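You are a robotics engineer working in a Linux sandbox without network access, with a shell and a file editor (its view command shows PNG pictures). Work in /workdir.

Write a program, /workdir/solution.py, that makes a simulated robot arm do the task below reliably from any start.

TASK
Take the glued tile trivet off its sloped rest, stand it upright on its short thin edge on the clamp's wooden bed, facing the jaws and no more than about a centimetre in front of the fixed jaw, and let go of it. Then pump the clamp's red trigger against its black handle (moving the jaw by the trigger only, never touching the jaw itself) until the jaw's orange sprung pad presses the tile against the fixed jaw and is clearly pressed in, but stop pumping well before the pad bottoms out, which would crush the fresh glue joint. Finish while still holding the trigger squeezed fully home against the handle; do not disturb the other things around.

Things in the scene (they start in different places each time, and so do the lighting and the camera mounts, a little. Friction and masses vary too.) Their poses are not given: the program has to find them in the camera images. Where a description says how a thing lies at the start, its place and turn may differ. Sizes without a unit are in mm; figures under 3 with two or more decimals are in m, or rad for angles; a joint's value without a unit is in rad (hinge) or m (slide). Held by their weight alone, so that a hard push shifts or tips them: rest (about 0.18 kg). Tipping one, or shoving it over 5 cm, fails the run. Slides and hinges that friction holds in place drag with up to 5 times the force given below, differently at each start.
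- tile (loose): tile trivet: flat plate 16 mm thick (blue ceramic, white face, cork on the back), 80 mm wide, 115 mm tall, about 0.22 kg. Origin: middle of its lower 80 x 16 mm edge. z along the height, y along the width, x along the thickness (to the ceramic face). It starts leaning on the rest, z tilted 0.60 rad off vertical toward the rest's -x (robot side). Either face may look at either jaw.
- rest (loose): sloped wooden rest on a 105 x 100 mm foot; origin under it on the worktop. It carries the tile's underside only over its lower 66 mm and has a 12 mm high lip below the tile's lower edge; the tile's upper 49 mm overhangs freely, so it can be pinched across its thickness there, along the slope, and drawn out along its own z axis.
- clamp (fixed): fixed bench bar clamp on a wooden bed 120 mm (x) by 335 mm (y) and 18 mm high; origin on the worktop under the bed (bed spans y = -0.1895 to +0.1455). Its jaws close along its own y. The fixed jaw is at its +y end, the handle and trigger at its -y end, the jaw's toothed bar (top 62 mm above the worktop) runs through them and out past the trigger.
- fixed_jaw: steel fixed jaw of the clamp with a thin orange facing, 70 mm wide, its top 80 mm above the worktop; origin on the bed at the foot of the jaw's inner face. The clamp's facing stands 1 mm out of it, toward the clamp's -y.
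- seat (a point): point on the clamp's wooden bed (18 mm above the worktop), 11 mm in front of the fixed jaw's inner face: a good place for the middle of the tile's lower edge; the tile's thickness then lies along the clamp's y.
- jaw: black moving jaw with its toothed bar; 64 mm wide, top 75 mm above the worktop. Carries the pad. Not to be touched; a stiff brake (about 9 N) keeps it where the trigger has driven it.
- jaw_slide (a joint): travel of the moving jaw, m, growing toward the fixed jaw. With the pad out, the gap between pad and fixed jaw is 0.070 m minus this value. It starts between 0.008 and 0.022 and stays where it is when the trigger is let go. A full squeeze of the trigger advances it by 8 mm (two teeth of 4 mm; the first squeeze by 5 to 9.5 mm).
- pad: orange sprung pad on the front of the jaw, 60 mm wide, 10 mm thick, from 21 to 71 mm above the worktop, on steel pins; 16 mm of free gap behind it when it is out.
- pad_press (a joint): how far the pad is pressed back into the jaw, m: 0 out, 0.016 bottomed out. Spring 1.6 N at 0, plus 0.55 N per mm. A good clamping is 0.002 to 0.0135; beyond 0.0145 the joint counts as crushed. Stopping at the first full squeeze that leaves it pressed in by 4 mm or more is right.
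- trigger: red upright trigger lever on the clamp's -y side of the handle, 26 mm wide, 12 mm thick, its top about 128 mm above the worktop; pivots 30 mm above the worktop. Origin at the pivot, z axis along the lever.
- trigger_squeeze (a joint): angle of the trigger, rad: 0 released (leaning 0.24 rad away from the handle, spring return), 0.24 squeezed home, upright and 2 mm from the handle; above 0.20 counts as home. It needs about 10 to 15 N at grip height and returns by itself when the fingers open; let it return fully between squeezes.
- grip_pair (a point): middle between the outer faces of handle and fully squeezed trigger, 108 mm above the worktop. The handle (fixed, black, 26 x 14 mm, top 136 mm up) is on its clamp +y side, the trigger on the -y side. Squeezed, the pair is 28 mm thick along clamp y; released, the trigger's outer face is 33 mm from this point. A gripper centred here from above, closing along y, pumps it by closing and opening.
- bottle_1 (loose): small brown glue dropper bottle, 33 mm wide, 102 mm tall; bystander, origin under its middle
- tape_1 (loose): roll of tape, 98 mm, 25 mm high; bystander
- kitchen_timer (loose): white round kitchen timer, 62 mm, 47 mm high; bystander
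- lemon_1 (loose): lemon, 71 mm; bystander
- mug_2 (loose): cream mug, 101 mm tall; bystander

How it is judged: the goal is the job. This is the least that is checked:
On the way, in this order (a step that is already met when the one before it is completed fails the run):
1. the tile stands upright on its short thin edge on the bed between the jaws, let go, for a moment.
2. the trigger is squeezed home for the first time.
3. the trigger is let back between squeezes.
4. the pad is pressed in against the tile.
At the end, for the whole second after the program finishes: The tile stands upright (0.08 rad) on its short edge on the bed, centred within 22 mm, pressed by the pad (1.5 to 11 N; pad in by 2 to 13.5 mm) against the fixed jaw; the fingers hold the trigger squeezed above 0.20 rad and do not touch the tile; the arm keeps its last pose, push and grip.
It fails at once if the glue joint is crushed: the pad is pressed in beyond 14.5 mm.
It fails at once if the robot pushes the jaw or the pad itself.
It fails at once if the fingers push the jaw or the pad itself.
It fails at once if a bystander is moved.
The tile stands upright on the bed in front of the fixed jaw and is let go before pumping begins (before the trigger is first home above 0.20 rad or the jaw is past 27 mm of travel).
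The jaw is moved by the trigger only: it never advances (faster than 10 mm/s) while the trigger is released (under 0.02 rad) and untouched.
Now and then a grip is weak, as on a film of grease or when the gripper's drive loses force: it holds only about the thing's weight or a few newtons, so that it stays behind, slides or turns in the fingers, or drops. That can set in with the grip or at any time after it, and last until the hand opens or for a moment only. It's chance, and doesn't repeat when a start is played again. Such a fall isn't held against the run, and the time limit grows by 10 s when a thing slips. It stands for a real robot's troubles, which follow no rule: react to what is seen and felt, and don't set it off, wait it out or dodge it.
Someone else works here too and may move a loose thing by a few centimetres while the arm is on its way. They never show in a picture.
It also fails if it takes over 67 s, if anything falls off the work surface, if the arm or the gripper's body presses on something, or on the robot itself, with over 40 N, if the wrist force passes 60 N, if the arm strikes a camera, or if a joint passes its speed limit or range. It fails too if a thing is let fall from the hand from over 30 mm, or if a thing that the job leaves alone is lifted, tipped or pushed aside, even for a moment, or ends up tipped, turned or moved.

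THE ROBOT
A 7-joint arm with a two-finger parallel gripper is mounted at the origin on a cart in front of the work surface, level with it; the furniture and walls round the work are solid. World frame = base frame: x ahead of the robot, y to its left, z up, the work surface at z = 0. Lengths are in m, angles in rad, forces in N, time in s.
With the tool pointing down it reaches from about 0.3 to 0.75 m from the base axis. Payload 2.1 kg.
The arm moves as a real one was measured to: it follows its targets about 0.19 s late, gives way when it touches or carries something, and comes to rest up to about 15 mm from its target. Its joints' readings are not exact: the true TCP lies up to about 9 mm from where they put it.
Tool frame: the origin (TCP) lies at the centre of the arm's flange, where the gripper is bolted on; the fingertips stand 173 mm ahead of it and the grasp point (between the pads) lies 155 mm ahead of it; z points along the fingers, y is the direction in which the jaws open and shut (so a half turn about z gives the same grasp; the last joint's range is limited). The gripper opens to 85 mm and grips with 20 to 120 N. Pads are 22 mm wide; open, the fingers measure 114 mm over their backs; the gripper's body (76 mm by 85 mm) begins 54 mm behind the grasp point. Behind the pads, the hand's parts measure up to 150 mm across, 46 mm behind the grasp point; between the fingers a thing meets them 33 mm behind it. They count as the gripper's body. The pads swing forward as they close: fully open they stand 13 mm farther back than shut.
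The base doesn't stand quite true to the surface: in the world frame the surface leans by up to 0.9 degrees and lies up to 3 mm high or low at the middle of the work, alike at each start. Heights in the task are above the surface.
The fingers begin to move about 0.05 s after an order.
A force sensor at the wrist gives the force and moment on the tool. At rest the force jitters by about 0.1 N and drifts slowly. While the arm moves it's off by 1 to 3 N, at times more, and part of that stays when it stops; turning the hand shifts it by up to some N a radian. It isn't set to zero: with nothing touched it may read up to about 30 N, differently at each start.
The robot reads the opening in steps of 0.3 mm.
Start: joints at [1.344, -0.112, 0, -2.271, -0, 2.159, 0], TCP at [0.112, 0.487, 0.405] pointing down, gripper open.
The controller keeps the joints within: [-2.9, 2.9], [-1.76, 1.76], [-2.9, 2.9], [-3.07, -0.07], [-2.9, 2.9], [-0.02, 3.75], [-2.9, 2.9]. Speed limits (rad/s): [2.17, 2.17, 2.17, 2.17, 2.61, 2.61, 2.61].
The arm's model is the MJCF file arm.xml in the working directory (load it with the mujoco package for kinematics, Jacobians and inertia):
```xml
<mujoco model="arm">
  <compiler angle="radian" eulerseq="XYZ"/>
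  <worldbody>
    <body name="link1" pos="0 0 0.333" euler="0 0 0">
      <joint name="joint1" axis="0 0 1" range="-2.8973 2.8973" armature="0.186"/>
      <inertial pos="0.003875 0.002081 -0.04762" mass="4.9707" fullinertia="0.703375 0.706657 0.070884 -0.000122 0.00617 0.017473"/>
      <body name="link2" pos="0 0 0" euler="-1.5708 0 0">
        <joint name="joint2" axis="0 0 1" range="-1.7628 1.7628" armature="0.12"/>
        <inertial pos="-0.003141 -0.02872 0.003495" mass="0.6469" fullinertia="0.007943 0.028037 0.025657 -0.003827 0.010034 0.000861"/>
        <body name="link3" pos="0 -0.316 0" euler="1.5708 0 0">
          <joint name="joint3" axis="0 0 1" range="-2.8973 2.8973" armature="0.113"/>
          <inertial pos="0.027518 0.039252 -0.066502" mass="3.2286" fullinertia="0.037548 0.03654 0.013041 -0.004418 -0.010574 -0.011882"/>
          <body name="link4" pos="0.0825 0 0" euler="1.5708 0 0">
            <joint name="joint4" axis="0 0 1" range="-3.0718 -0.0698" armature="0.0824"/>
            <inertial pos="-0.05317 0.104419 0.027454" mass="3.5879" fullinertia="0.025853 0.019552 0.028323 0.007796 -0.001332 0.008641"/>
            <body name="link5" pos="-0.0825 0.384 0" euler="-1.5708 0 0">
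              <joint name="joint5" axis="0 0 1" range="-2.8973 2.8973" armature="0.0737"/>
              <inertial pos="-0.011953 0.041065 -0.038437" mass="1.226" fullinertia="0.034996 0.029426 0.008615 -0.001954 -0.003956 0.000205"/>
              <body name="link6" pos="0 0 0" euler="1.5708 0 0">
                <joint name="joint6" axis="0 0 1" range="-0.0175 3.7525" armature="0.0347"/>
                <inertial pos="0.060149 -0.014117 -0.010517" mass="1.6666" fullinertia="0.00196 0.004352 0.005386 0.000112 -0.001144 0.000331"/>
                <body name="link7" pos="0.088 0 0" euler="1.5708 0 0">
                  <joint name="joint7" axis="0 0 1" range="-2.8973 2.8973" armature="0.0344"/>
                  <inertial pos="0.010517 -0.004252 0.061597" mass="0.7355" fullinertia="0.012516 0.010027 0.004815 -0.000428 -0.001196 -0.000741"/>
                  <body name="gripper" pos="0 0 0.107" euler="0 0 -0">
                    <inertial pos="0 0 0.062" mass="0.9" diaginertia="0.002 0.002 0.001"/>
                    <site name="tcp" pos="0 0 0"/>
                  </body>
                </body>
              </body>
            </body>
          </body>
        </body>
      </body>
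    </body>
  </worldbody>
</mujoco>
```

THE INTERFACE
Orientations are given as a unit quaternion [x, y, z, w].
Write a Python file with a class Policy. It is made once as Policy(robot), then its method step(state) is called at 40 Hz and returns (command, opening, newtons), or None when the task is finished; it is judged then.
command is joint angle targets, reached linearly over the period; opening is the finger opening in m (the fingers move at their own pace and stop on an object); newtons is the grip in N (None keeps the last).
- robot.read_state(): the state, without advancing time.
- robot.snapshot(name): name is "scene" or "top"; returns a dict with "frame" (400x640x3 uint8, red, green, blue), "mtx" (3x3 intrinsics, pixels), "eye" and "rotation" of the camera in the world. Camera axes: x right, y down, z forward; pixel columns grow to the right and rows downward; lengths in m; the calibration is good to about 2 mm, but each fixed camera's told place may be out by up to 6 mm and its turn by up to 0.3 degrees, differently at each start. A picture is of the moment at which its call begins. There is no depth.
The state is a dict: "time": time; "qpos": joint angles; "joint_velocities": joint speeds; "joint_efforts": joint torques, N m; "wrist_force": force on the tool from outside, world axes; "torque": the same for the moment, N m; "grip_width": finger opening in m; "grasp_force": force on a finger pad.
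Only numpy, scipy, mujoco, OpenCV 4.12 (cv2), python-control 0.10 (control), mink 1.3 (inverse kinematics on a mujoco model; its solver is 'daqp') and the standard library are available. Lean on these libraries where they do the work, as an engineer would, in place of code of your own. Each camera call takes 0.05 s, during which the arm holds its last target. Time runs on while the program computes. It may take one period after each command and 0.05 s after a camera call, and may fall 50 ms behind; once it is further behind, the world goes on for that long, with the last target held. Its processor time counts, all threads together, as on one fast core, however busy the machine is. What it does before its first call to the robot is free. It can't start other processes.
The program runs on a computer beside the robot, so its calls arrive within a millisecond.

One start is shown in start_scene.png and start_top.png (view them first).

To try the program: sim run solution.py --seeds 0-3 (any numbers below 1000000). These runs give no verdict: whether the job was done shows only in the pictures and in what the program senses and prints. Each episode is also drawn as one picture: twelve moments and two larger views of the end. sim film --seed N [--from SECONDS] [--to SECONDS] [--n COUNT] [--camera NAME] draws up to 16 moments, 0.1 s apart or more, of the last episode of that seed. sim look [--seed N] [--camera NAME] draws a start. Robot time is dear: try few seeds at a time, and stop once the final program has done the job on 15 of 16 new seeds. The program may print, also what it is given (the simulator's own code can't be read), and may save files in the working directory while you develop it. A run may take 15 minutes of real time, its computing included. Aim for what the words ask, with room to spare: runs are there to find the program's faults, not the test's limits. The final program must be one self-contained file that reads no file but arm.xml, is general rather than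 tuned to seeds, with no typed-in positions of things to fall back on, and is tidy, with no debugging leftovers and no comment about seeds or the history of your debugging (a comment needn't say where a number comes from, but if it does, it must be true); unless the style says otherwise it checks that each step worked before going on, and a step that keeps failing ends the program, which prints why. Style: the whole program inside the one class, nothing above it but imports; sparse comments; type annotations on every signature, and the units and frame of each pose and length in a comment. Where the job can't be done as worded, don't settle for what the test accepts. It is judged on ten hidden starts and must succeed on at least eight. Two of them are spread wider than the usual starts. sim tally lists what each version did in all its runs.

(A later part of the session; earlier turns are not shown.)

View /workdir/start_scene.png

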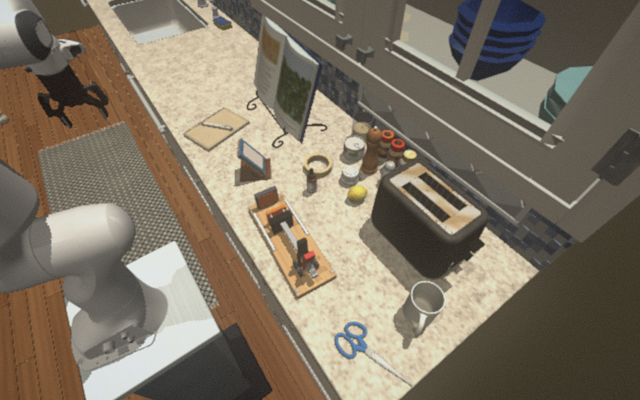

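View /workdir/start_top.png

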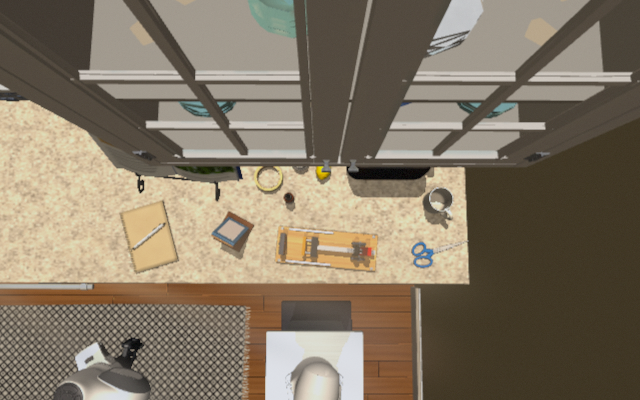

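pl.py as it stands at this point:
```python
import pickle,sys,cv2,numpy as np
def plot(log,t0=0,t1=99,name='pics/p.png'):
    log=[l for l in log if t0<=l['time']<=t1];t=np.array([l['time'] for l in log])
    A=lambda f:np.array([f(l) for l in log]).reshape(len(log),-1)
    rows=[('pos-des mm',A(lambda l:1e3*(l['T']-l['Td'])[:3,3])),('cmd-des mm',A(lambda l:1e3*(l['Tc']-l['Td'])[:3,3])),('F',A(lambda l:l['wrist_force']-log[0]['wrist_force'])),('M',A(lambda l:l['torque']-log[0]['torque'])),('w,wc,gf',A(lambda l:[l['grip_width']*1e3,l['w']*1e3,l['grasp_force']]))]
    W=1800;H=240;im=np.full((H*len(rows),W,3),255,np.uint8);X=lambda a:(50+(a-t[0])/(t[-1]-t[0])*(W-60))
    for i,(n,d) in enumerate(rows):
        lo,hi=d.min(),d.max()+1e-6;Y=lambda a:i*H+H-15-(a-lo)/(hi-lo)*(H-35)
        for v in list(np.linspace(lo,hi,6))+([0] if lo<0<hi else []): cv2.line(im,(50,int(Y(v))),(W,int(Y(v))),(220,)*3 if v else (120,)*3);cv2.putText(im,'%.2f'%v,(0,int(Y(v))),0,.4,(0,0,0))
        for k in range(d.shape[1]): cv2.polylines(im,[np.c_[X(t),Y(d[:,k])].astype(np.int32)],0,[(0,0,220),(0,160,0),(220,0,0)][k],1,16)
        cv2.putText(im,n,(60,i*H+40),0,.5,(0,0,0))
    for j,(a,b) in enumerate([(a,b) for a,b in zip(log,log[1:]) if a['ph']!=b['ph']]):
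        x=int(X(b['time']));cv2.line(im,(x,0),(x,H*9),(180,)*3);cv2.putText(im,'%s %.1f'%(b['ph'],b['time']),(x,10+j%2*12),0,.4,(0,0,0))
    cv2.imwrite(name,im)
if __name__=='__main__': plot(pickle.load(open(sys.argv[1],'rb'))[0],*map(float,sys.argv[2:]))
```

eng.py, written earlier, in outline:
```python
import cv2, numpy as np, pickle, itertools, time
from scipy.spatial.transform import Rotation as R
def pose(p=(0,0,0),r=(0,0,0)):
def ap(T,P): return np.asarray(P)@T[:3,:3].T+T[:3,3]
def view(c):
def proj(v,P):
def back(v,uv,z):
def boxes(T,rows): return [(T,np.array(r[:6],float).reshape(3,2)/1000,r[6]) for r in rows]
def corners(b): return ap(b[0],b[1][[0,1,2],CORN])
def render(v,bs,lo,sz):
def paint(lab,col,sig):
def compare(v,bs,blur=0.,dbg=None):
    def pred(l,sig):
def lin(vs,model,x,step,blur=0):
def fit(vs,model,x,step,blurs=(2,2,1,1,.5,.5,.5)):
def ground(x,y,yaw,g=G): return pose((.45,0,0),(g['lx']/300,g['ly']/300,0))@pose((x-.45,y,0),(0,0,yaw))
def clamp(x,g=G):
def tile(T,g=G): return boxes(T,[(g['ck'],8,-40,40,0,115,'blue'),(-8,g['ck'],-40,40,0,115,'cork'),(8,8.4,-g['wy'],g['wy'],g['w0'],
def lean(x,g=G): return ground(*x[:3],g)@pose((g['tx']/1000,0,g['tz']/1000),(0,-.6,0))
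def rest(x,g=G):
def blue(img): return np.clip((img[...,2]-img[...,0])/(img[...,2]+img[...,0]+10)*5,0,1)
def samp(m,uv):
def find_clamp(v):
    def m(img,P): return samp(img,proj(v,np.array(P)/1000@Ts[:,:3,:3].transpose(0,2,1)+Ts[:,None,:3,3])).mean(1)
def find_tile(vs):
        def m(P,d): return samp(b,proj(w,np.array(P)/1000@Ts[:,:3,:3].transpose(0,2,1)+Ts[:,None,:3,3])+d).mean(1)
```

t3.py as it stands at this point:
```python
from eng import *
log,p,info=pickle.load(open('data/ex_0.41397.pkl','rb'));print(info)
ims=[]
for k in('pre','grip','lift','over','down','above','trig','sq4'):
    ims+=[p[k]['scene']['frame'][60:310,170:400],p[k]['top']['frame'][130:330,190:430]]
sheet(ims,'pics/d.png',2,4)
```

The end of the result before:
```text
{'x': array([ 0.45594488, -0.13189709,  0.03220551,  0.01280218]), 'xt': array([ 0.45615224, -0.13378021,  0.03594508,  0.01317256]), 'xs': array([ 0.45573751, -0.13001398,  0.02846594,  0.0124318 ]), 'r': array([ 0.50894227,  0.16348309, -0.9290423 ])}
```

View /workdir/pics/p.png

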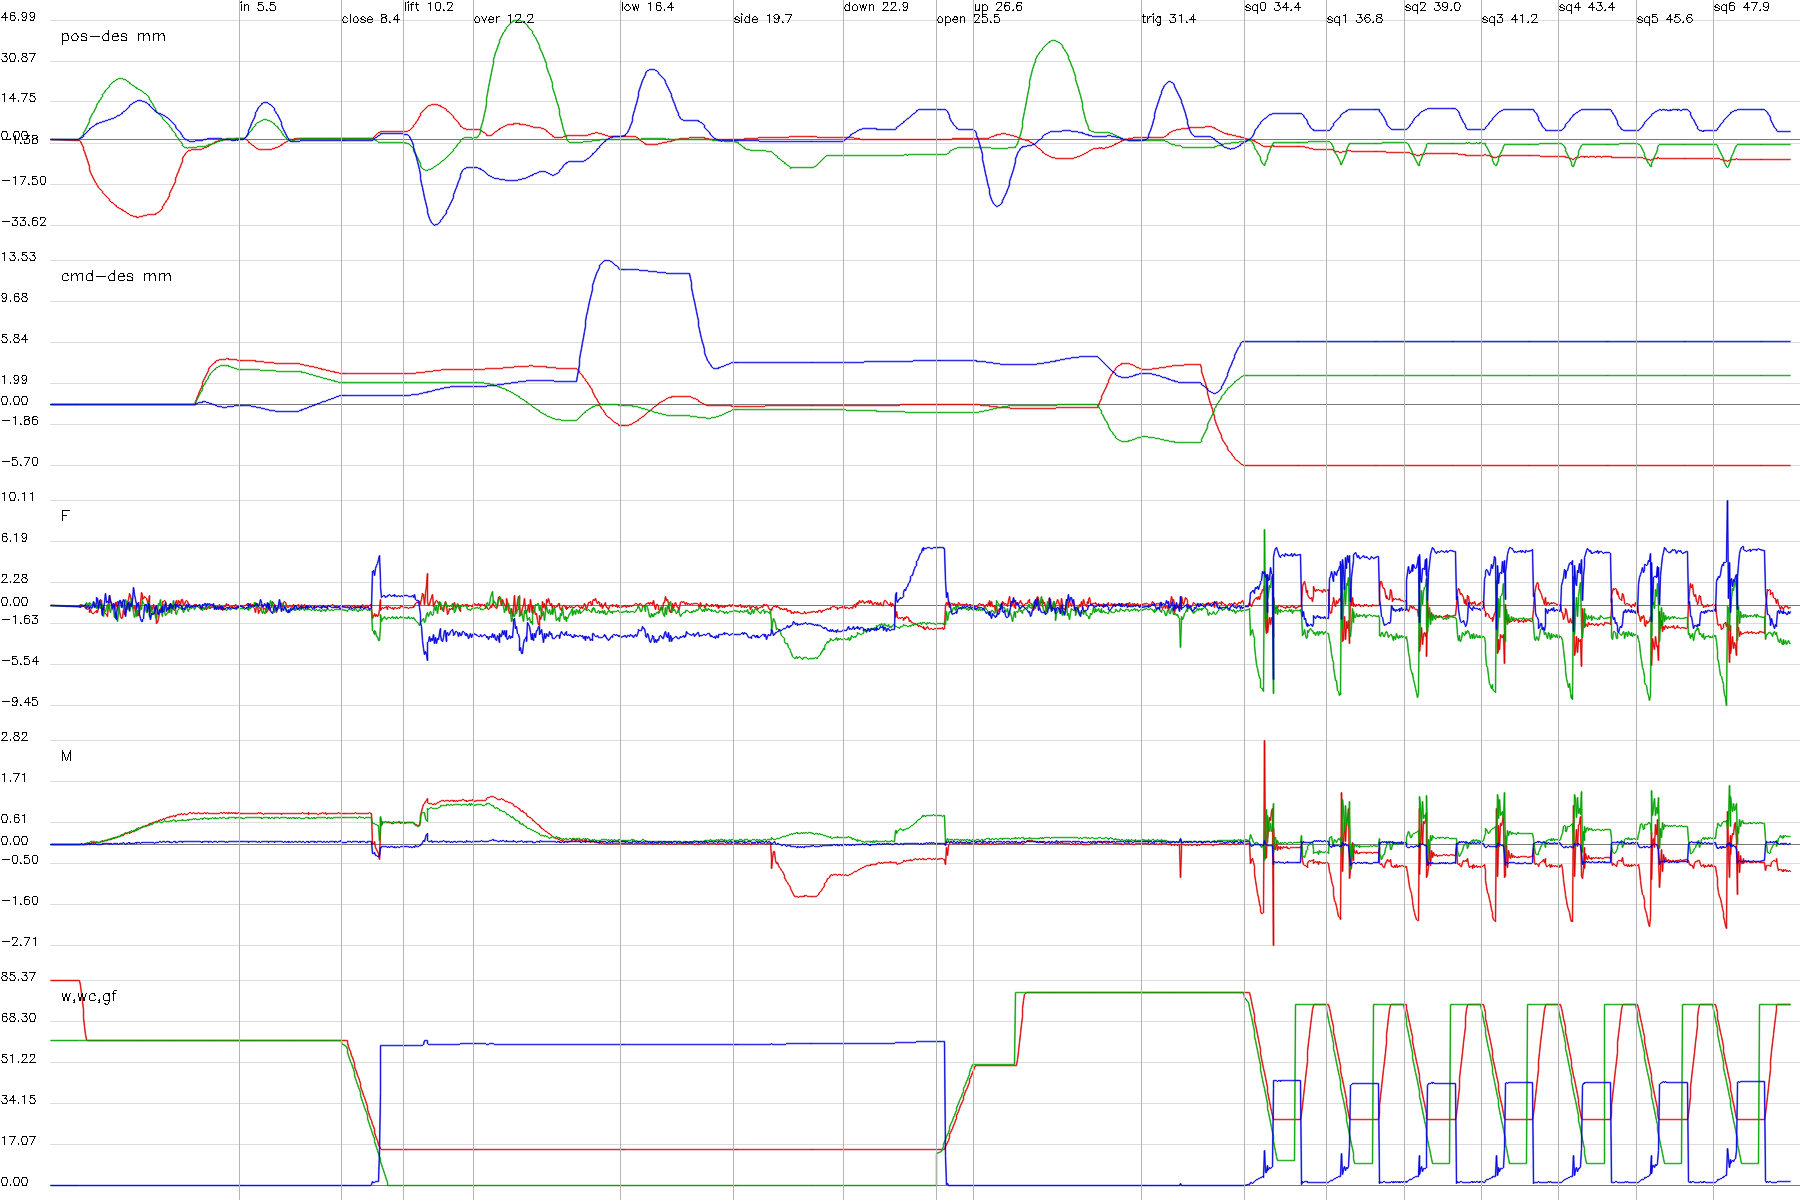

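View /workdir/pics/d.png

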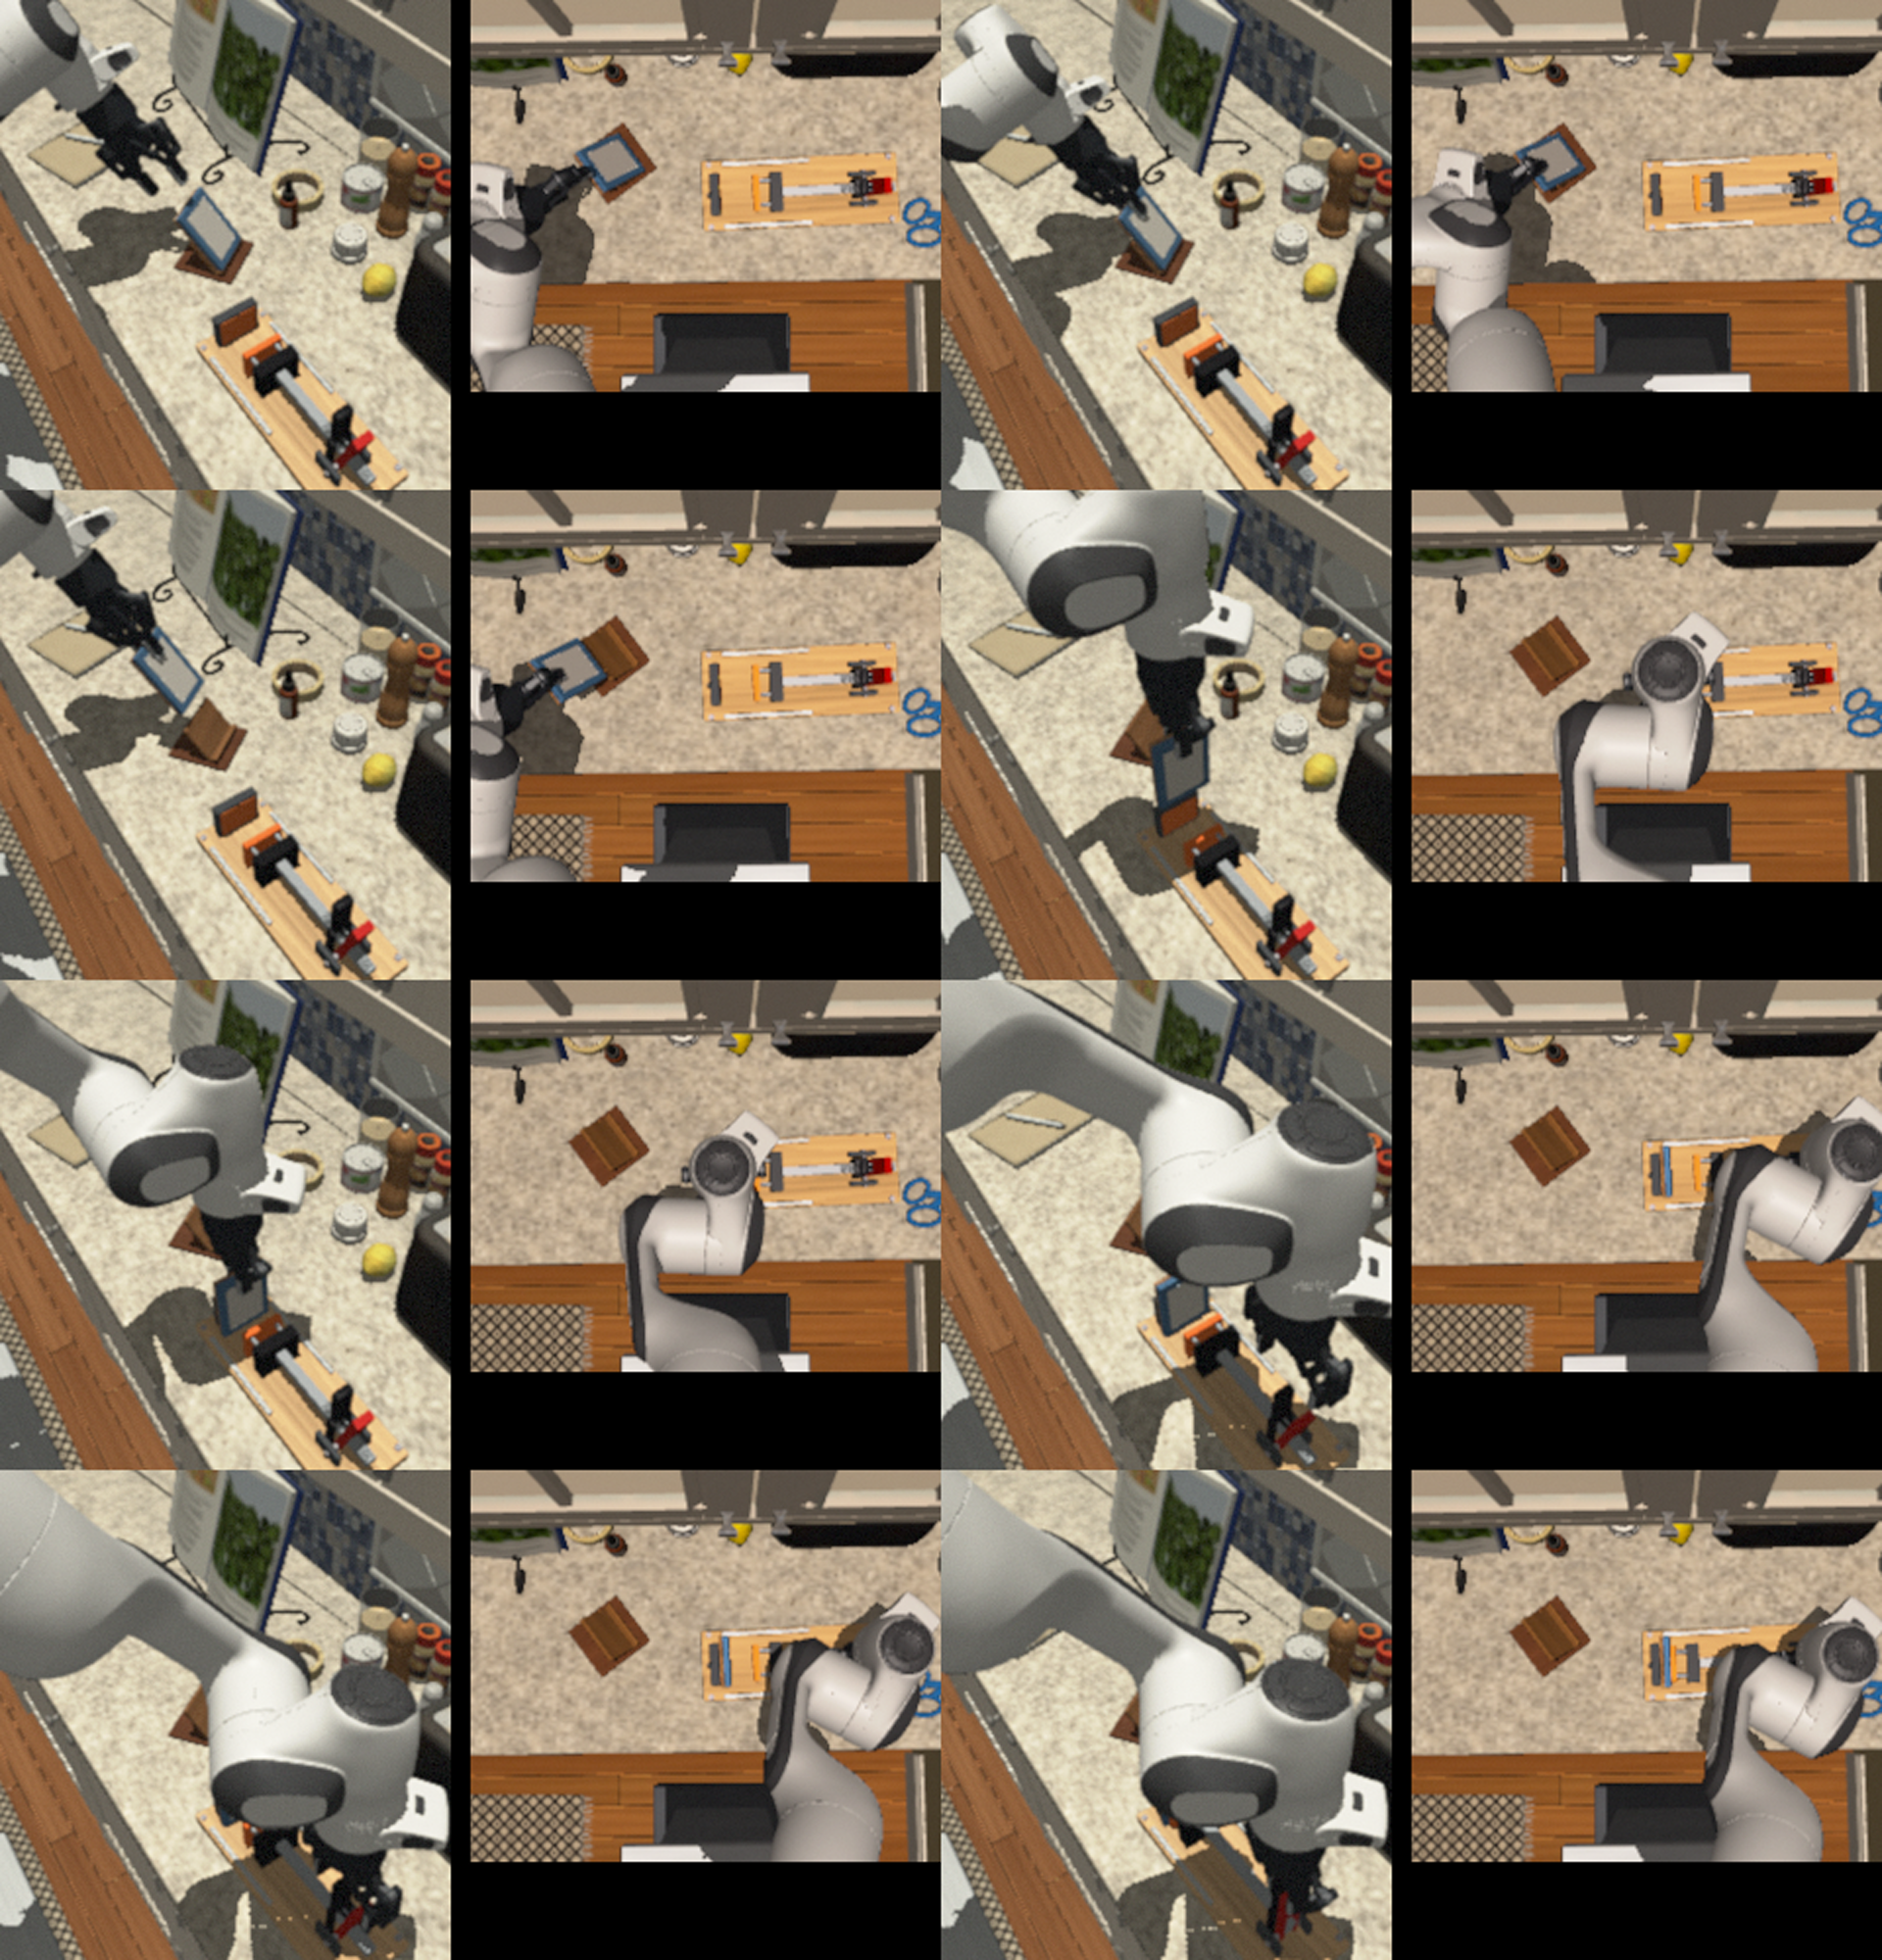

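```bash
cd /workdir; python pl.py data/ex_0.41397.pkl 34 51; cat > t3.py <<'E'
from eng import *
np.set_printoptions(precision=4,suppress=True,linewidth=160)
log,p,info=pickle.load(open('data/ex_0.41397.pkl','rb'));x=info['x']
PAL['hand']=(.1,.11,.13)
def views(k):
    vs=[view(p[k][n]) for n in('scene','top')]
    vs[0]['eye'][:2]+=x[:2]-info['xs'][:2];vs[1]['eye'][:2]+=x[:2]-info['xt'][:2]
    for v,n in zip(vs,('scene','top')): v['light']=view(p['start'][n])['light']
    return vs
def hand(T,w):
    h=w*500;a=np.arcsin((h-5.7)/57.5);z=71.7+57.5*np.cos(a)
    b=boxes(T,[(-30,30,-38,38,8,80,'hand'),(-37,37,-22,22,0,50,'hand')])
    for t in(0,np.pi):
        F=T@pose(r=(0,0,t))
        b+=boxes(F,[(-11,11,h,h+7.5,z+7,z+44.5,'hand'),(-7,7,h+7,h+14,z,z+26,'hand'),(-13,13,h+3,h+30,z-12,z+5,'hand')])
        b+=boxes(F@pose((0,.0132,.0717),(-a,0,0)),[(-19,19,-5,5,0,62,'hand')])
        D=F@pose((0,.0306,.0657),(.7-a,0,0))
        b+=boxes(D,[(-10,10,0,36,-9,3,'hand')])
        k=ap(pose((0,30.6,65.7),(.7-a,0,0)),[0,31.5,-3.8]);d=np.array([0,h+25.5,z-6.5])-k
        b+=boxes(F@pose(k/1000,(-np.arctan2(d[1],d[2]),0,0)),[(-10,10,-5,6,0,48,'hand')])
    return b
dbg=[]
for k in('start','pre','in','grip','lift','over','low','down'):
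    vs=views(k);T=p[k]['T'];w=p[k]['st']['grip_width']
    if k=='start': continue
    if k in('pre','in'):
        m=lambda y:hand(pose(y[:3])@T,w)+rest(y[3:]);y=fit(vs,m,np.r_[0,0,0,info['r']],[.001]*5+[.02]);off=y[:3]
    else:
        H=np.linalg.inv(np.array([[0,1,0,0],[1,0,0,0],[0,0,-1,.115+.173-.032],[0,0,0,1.]]))
        m=lambda y:hand(pose(y[:3])@T,w)+tile(pose(y[:3])@T@H@pose((0,y[3],y[4]+.06),(y[5],0,0))@pose((0,0,-.06)))
        y=fit(vs if k in('grip','lift') else vs[:1],m,np.r_[off,0,0,0],[.001]*5+[.02])
    print(k,y)
    if k in('pre','lift','over'):
        for v in vs[:1 if k=='over' else 2]: compare(v,m(y),0,dbg)
sheet(dbg,'pics/d.png',3,2)
ims=[]
for k in ['start','trig']+[f'sq{i}' for i in range(7)]:
    v=views(k)[1];g=np.mgrid[.05:-.05:-.0005,.15:-.02:-.0005,.075:.076:1].reshape(3,200,-1).transpose(1,2,0)
    ims.append(samp(v['img'],proj(v,ap(ground(*x[:3]),g))))
sheet(ims,'pics/z1.png',1.5,3)
d=pickle.load(open('data/s1.pkl','rb'));v=view(d['scene'][0]);t=view(d['top'][0])
for z in(.4,.45,.5,.55): print(back(v,(400,100),z),back(v,(330,45),z),back(views('start')[1],(320,160),z))
E
python t3.py
```

View /workdir/pics/p.png

View /workdir/pics/d.png

View /workdir/pics/z1.png

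```text
pre [-0.0044  0.0023 -0.0041  0.5088  0.1636 -0.9313]
in [-0.0019  0.0039 -0.013   0.5089  0.1638 -0.9328]
grip [-0.0028  0.0026 -0.0093 -0.0002  0.0022 -0.0076]
lift [-0.004   0.0022 -0.0091  0.0005  0.0025 -0.029 ]
over [ 0.0176  0.027  -0.0338 -0.005   0.0003 -0.009 ]
low [ 0.0223  0.0353 -0.0438  0.008   0.0088  0.1034]
down [ 0.0187  0.0308 -0.039   0.0074  0.0109  0.1285]
[ 0.7182 -0.1178  0.4   ] [0.7687 0.181  0.4   ] [ 0.6175 -0.0326  0.4   ]
[ 0.6522 -0.1681  0.45  ] [0.696  0.0913 0.45  ] [ 0.6085 -0.033   0.45  ]
[ 0.5861 -0.2184  0.5   ] [0.6232 0.0016 0.5   ] [ 0.5995 -0.0334  0.5   ]
[ 0.5201 -0.2687  0.55  ] [ 0.5505 -0.0881  0.55  ] [ 0.5905 -0.0337  0.55  ]
```

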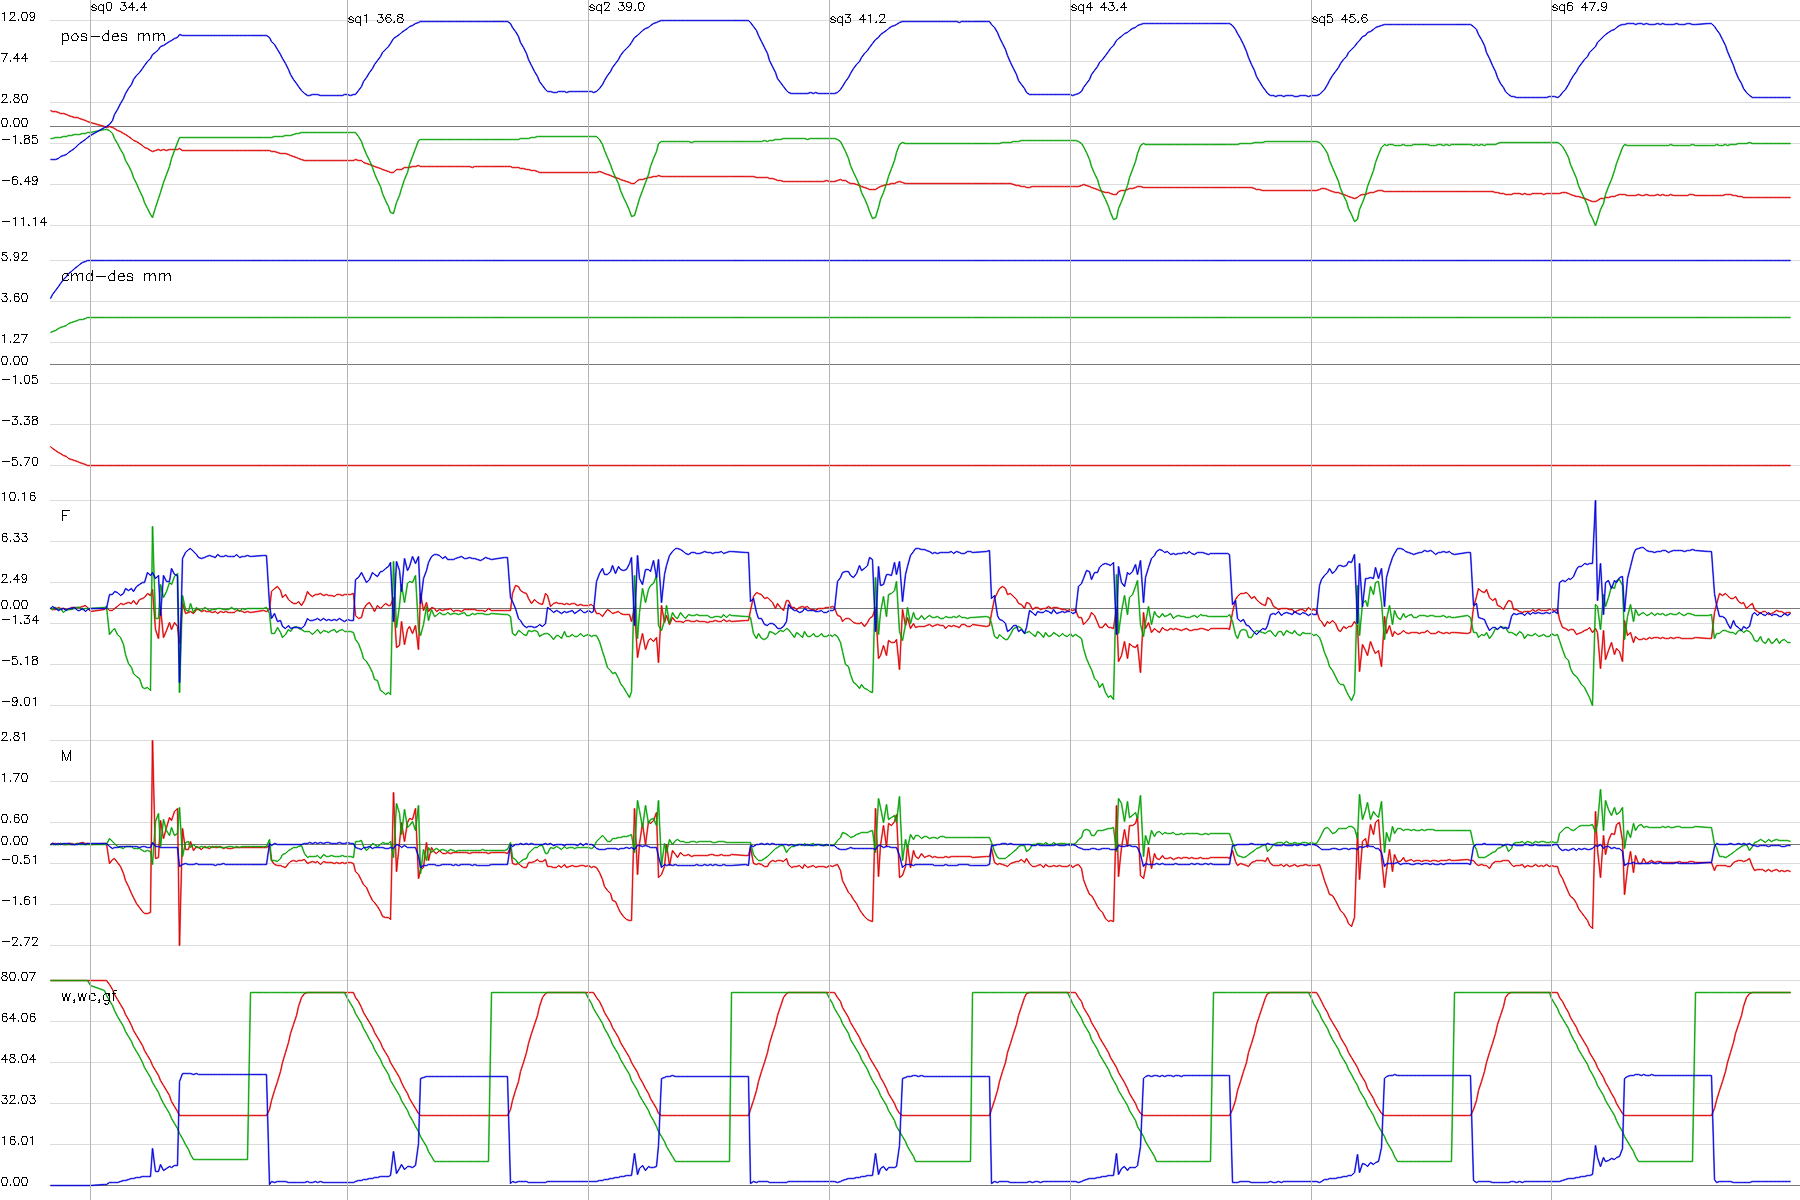

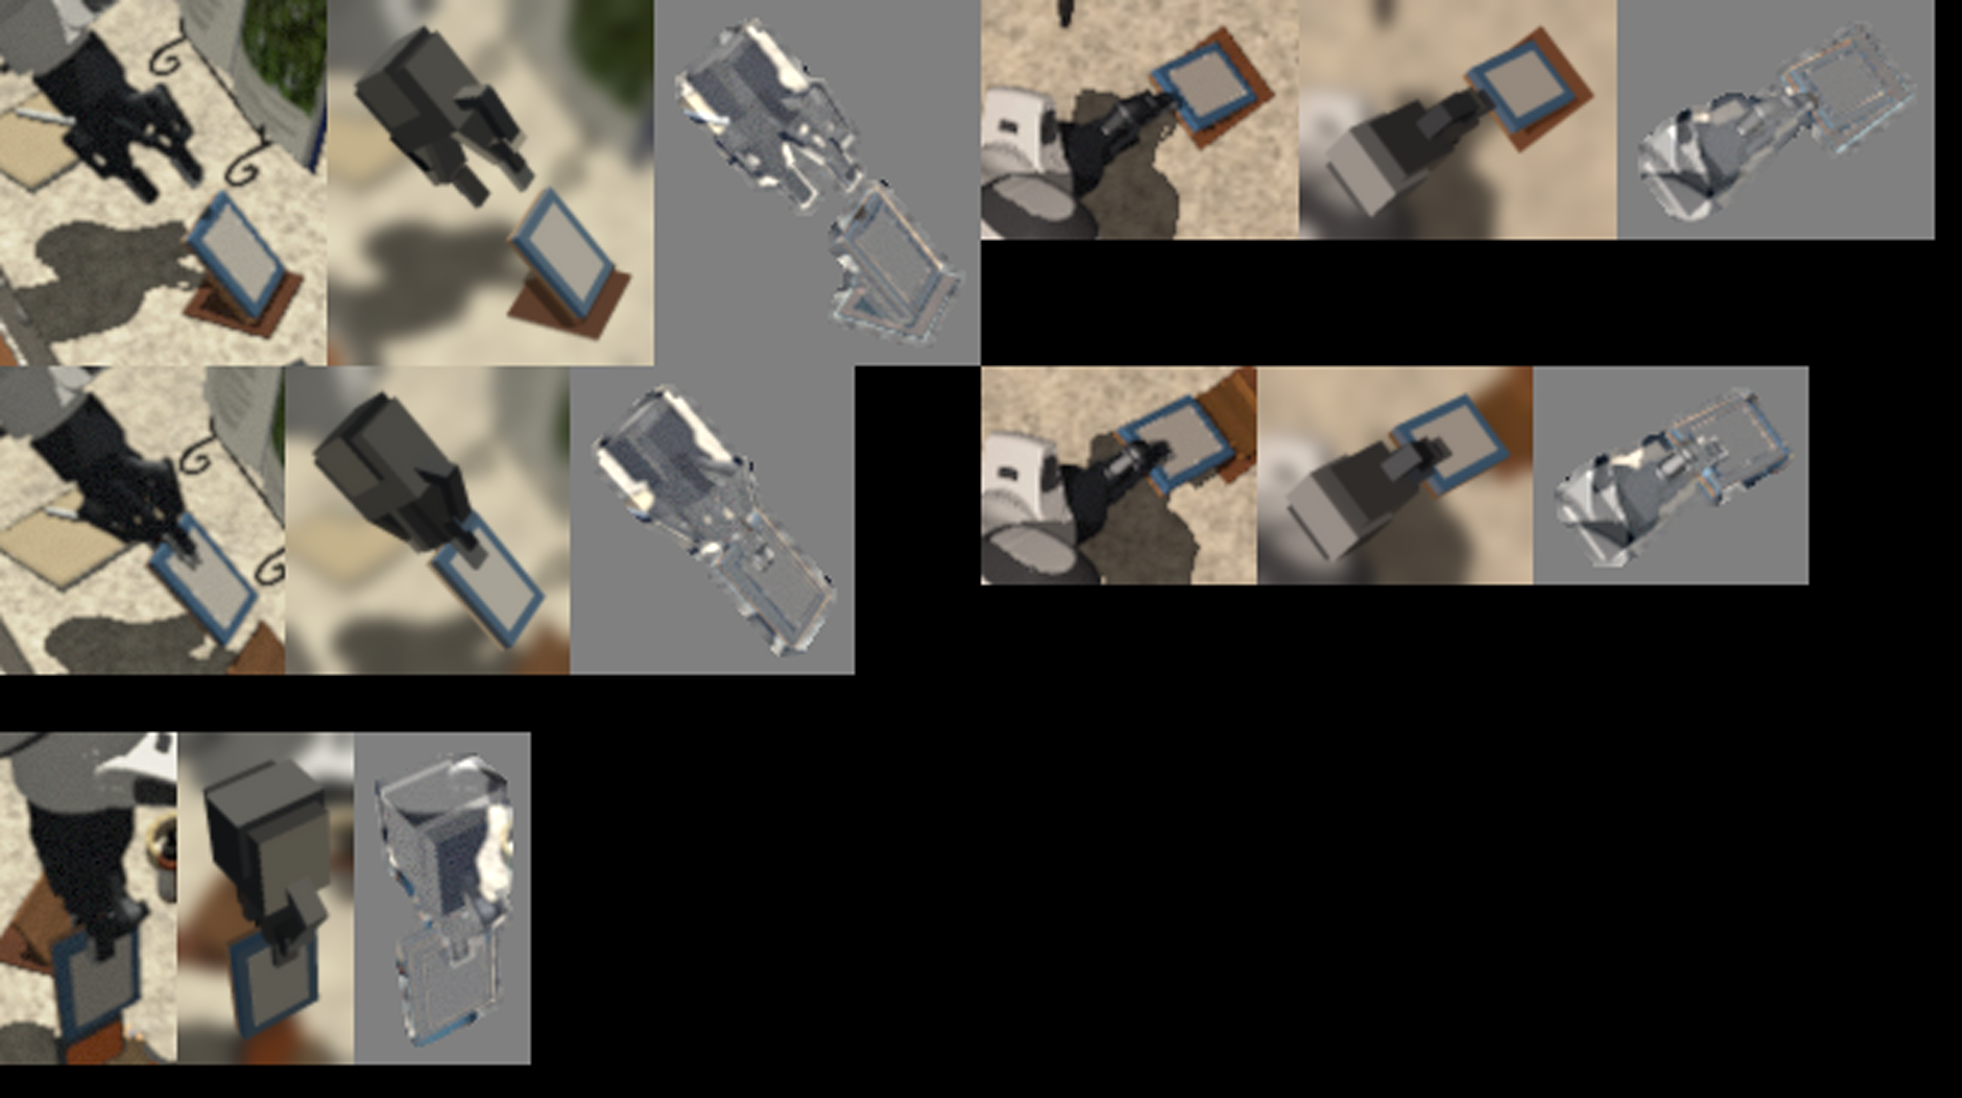

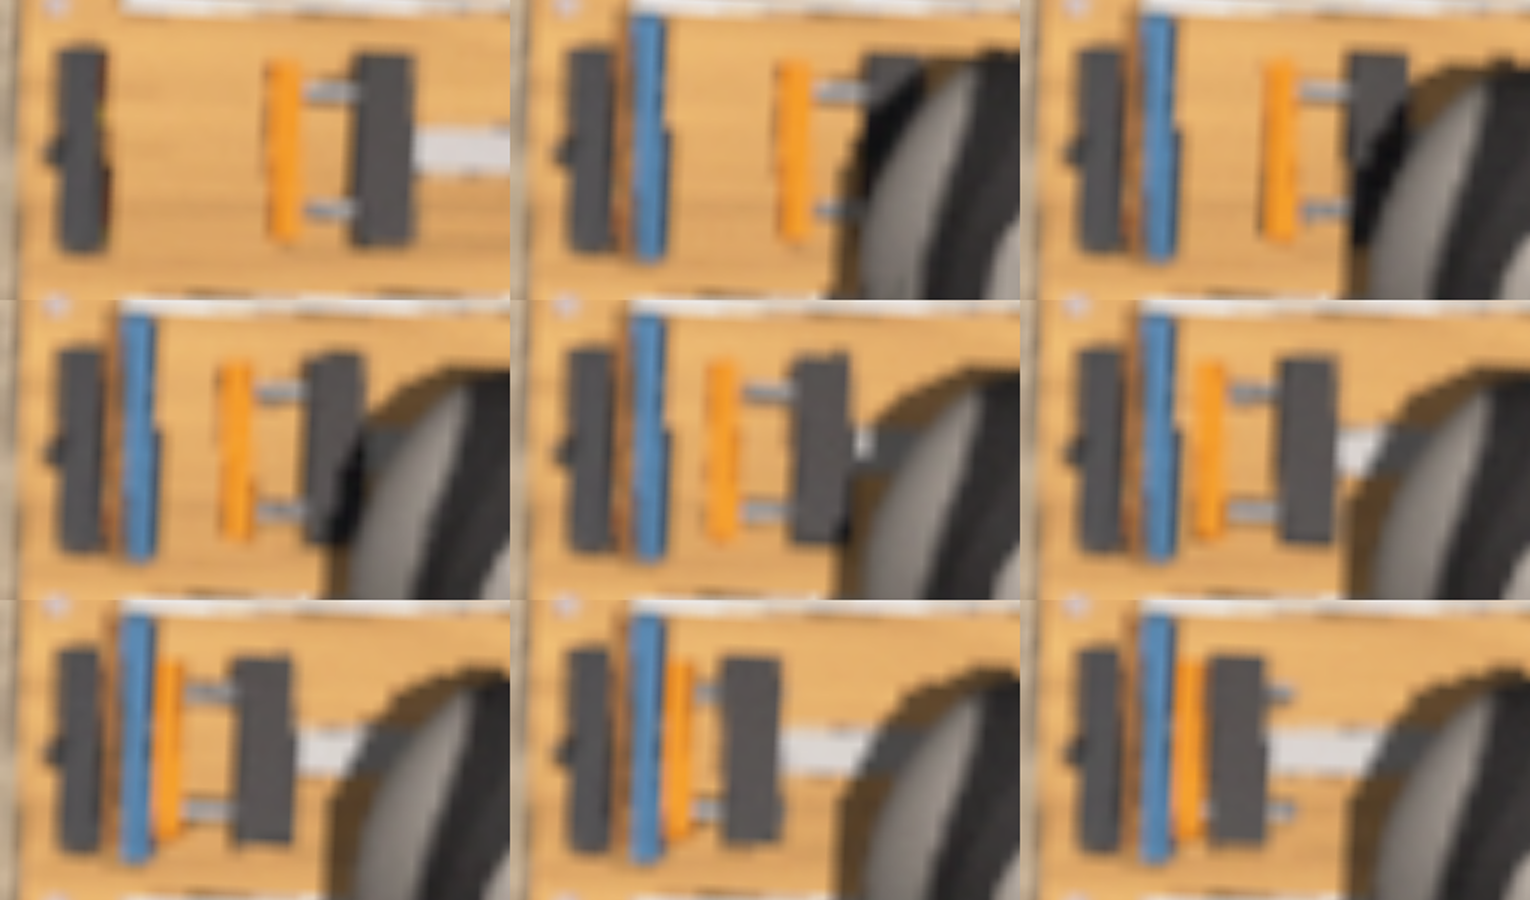

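```bash
cd /workdir; cat > t4.py <<'E'
exec(open('t3.py').read().split('def hand')[0])
q=np.array([l['qpos'] for l in log]);c=np.array([l['cmd'] for l in log]);t=np.array([l['time'] for l in log])
v=np.gradient(q,t,axis=0);ok=np.array([l['ph'] in('pre','in','up','over','low') for l in log]);ld=np.array([l['ph'] in('over','low') for l in log])
for j in range(7):
    m=ok&(abs(v[:,j])>.01)
    if m.sum()<10: continue
    A=np.c_[v[m,j],np.sign(v[m,j]),np.ones(m.sum()),ld[m]];s=np.linalg.lstsq(A,(c-q)[m,j],rcond=None)[0];print(j,s,np.std(A@s-(c-q)[m,j]))
for k in('grip','side','down','sq0'): print(k,(np.linalg.inv(ground(*x[:3]))@p[k]['T'])[:3].ravel(),p[k]['st']['grip_width'],p[k]['st']['qpos'])
K=dict(bx=20,by=36,bz=82,pt=7,fx=7,ft=13,fz=26,kx=12,ky=29,k0=-12,k1=4,sx=17,st=5,cx=8,ct=5,px=10.5)
def hand(T,w,g):
    h=w*500;a=np.arcsin((h-5.7)/57.5);z=71.7+57.5*np.cos(a)
    b=boxes(T,[(-g['bx'],g['bx'],-g['by'],g['by'],40,g['bz'],'hand')])
    for t in range(4): b+=boxes(T@pose(r=(0,0,t*np.pi/4)),[(-14.5,14.5,-35,35,0,42,'hand'),(-18,18,-43,43,-60,0,'bar')])
    for t in(0,np.pi):
        F=T@pose(r=(0,0,t))
        b+=boxes(F,[(-g['px'],g['px'],h,h+g['pt'],z+7,z+44,'hand'),(-g['fx'],g['fx'],h+6,h+g['ft'],z,z+g['fz'],'hand'),(-g['kx'],g['kx'],h+3,h+g['ky'],z+g['k0'],z+g['k1'],'hand')])
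        b+=boxes(F@pose((0,.0132,.0717),(-a,0,0)),[(-g['sx'],g['sx'],-g['st'],g['st'],0,62,'hand')])
        b+=boxes(F@pose((0,.0306,.0657),(.7-a,0,0)),[(-8,8,0,36,-9,3,'hand')])
        k=ap(pose((0,30.6,65.7),(.7-a,0,0)),[0,31.5,-3.8]);d=np.array([0,h+25.5,z-6.5])-k
        b+=boxes(F@pose(k/1000,(-np.arctan2(d[1],d[2]),0,0)),[(-g['cx'],g['cx'],-5,g['ct'],0,48,'hand')])
    return b
H=np.linalg.inv(np.array([[0,1,0,0],[1,0,0,0],[0,0,-1,.115+.173-.032],[0,0,0,1.]]))
y=np.r_[-.003,.0025,-.007,0,.002,0,0,0,0,list(K.values())];st=np.r_[[.001]*5,.02,[.001]*3,np.ones(len(K))]
def mk(k):
    def m(y):
        T=pose(y[:3]+(y[6:9] if k in('over','low') else 0))@p[k]['T'];b=hand(T,p[k]['st']['grip_width'],dict(zip(K,y[9:])))
        return b+(rest(info['r']) if k in('pre','in') else tile(T@H@pose((0,y[3],y[4]+.06),(y[5],0,0))@pose((0,0,-.06))))
    return m
for it in range(12):
    o=[lin(views(k)[:1 if k in('over','low') else 2],mk(k),y,st,.5) for k in('pre','in','grip','lift','over','low')]
    r=np.concatenate([a for a,b in o]);J=np.vstack([b for a,b in o]);y-=1.4*st*np.linalg.solve(J.T@J+1000*np.eye(len(y)),J.T@r)
print(y[:9],dict(zip(K,y[9:].round(1).tolist())))
dbg=[]
for k in('pre','lift'):
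    for v in views(k): compare(v,mk(k)(y),0,dbg)
sheet(dbg,'pics/d.png',2.5,2)
E
OMP_NUM_THREADS=1 python t4.py
```

View /workdir/pics/d.png

```text
0 [ 0.1849  0.0062 -0.0062 -0.0022] 0.007644157279450419
1 [ 0.2637  0.0098 -0.0026 -0.0203] 0.009183083718053077
2 [0.1876 0.0064 0.0083 0.    ] 0.0013666897955177165
3 [ 0.317   0.0073  0.0037 -0.0012] 0.009363489515659872
4 [ 0.2004  0.0182 -0.0026  0.0078] 0.004637591032597888
5 [ 0.1971  0.0224 -0.006   0.001 ] 0.007108430263142864
6 [ 0.2121  0.0243 -0.0018 -0.0021] 0.007212897982935599
grip [ 0.821   0.467   0.3286  0.0001  0.5709 -0.6782 -0.4627  0.386   0.0068  0.5675 -0.8234  0.2325] 0.014787 [ 0.5368  0.2362  0.0019 -2.3059 -0.9397  2.3675  0.6518]
side [ 0.9999  0.0102 -0.0003  0.0007  0.0102 -0.9999  0.0011  0.1053 -0.0003 -0.0011 -1.      0.2882] 0.014787 [-0.0533 -0.0424 -0.0053 -2.5381  0.0014  2.4952 -0.1022]
down [ 0.9999  0.0102  0.0115 -0.0002  0.0102 -0.9999 -0.0002  0.1054  0.0115  0.0003 -0.9999  0.2748] 0.014787 [-0.0529 -0.014  -0.0057 -2.5522  0.0014  2.5496 -0.1022]
sq0 [ 0.9997  0.0026  0.0251 -0.0027  0.0029 -0.9999 -0.0111 -0.1222  0.0251  0.0111 -0.9996  0.2733] 0.027342 [-0.5168  0.1617  0.0094 -2.323   0.0032  2.5119 -0.545 ]
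[-0.0048  0.0031 -0.0021 -0.0006 -0.0032 -0.0137  0.0081  0.0065 -0.0049] {'bx': 17.3, 'by': 26.8, 'bz': 98.3, 'pt': 8.3, 'fx': 8.7, 'ft': 10.0, 'fz': 36.1, 'kx': 12.9, 'ky': 29.2, 'k0': -11.0, 'k1': -0.7, 'sx': 16.0, 'st': -0.7, 'cx': 14.1, 'ct': 3.9, 'px': 8.9}
```

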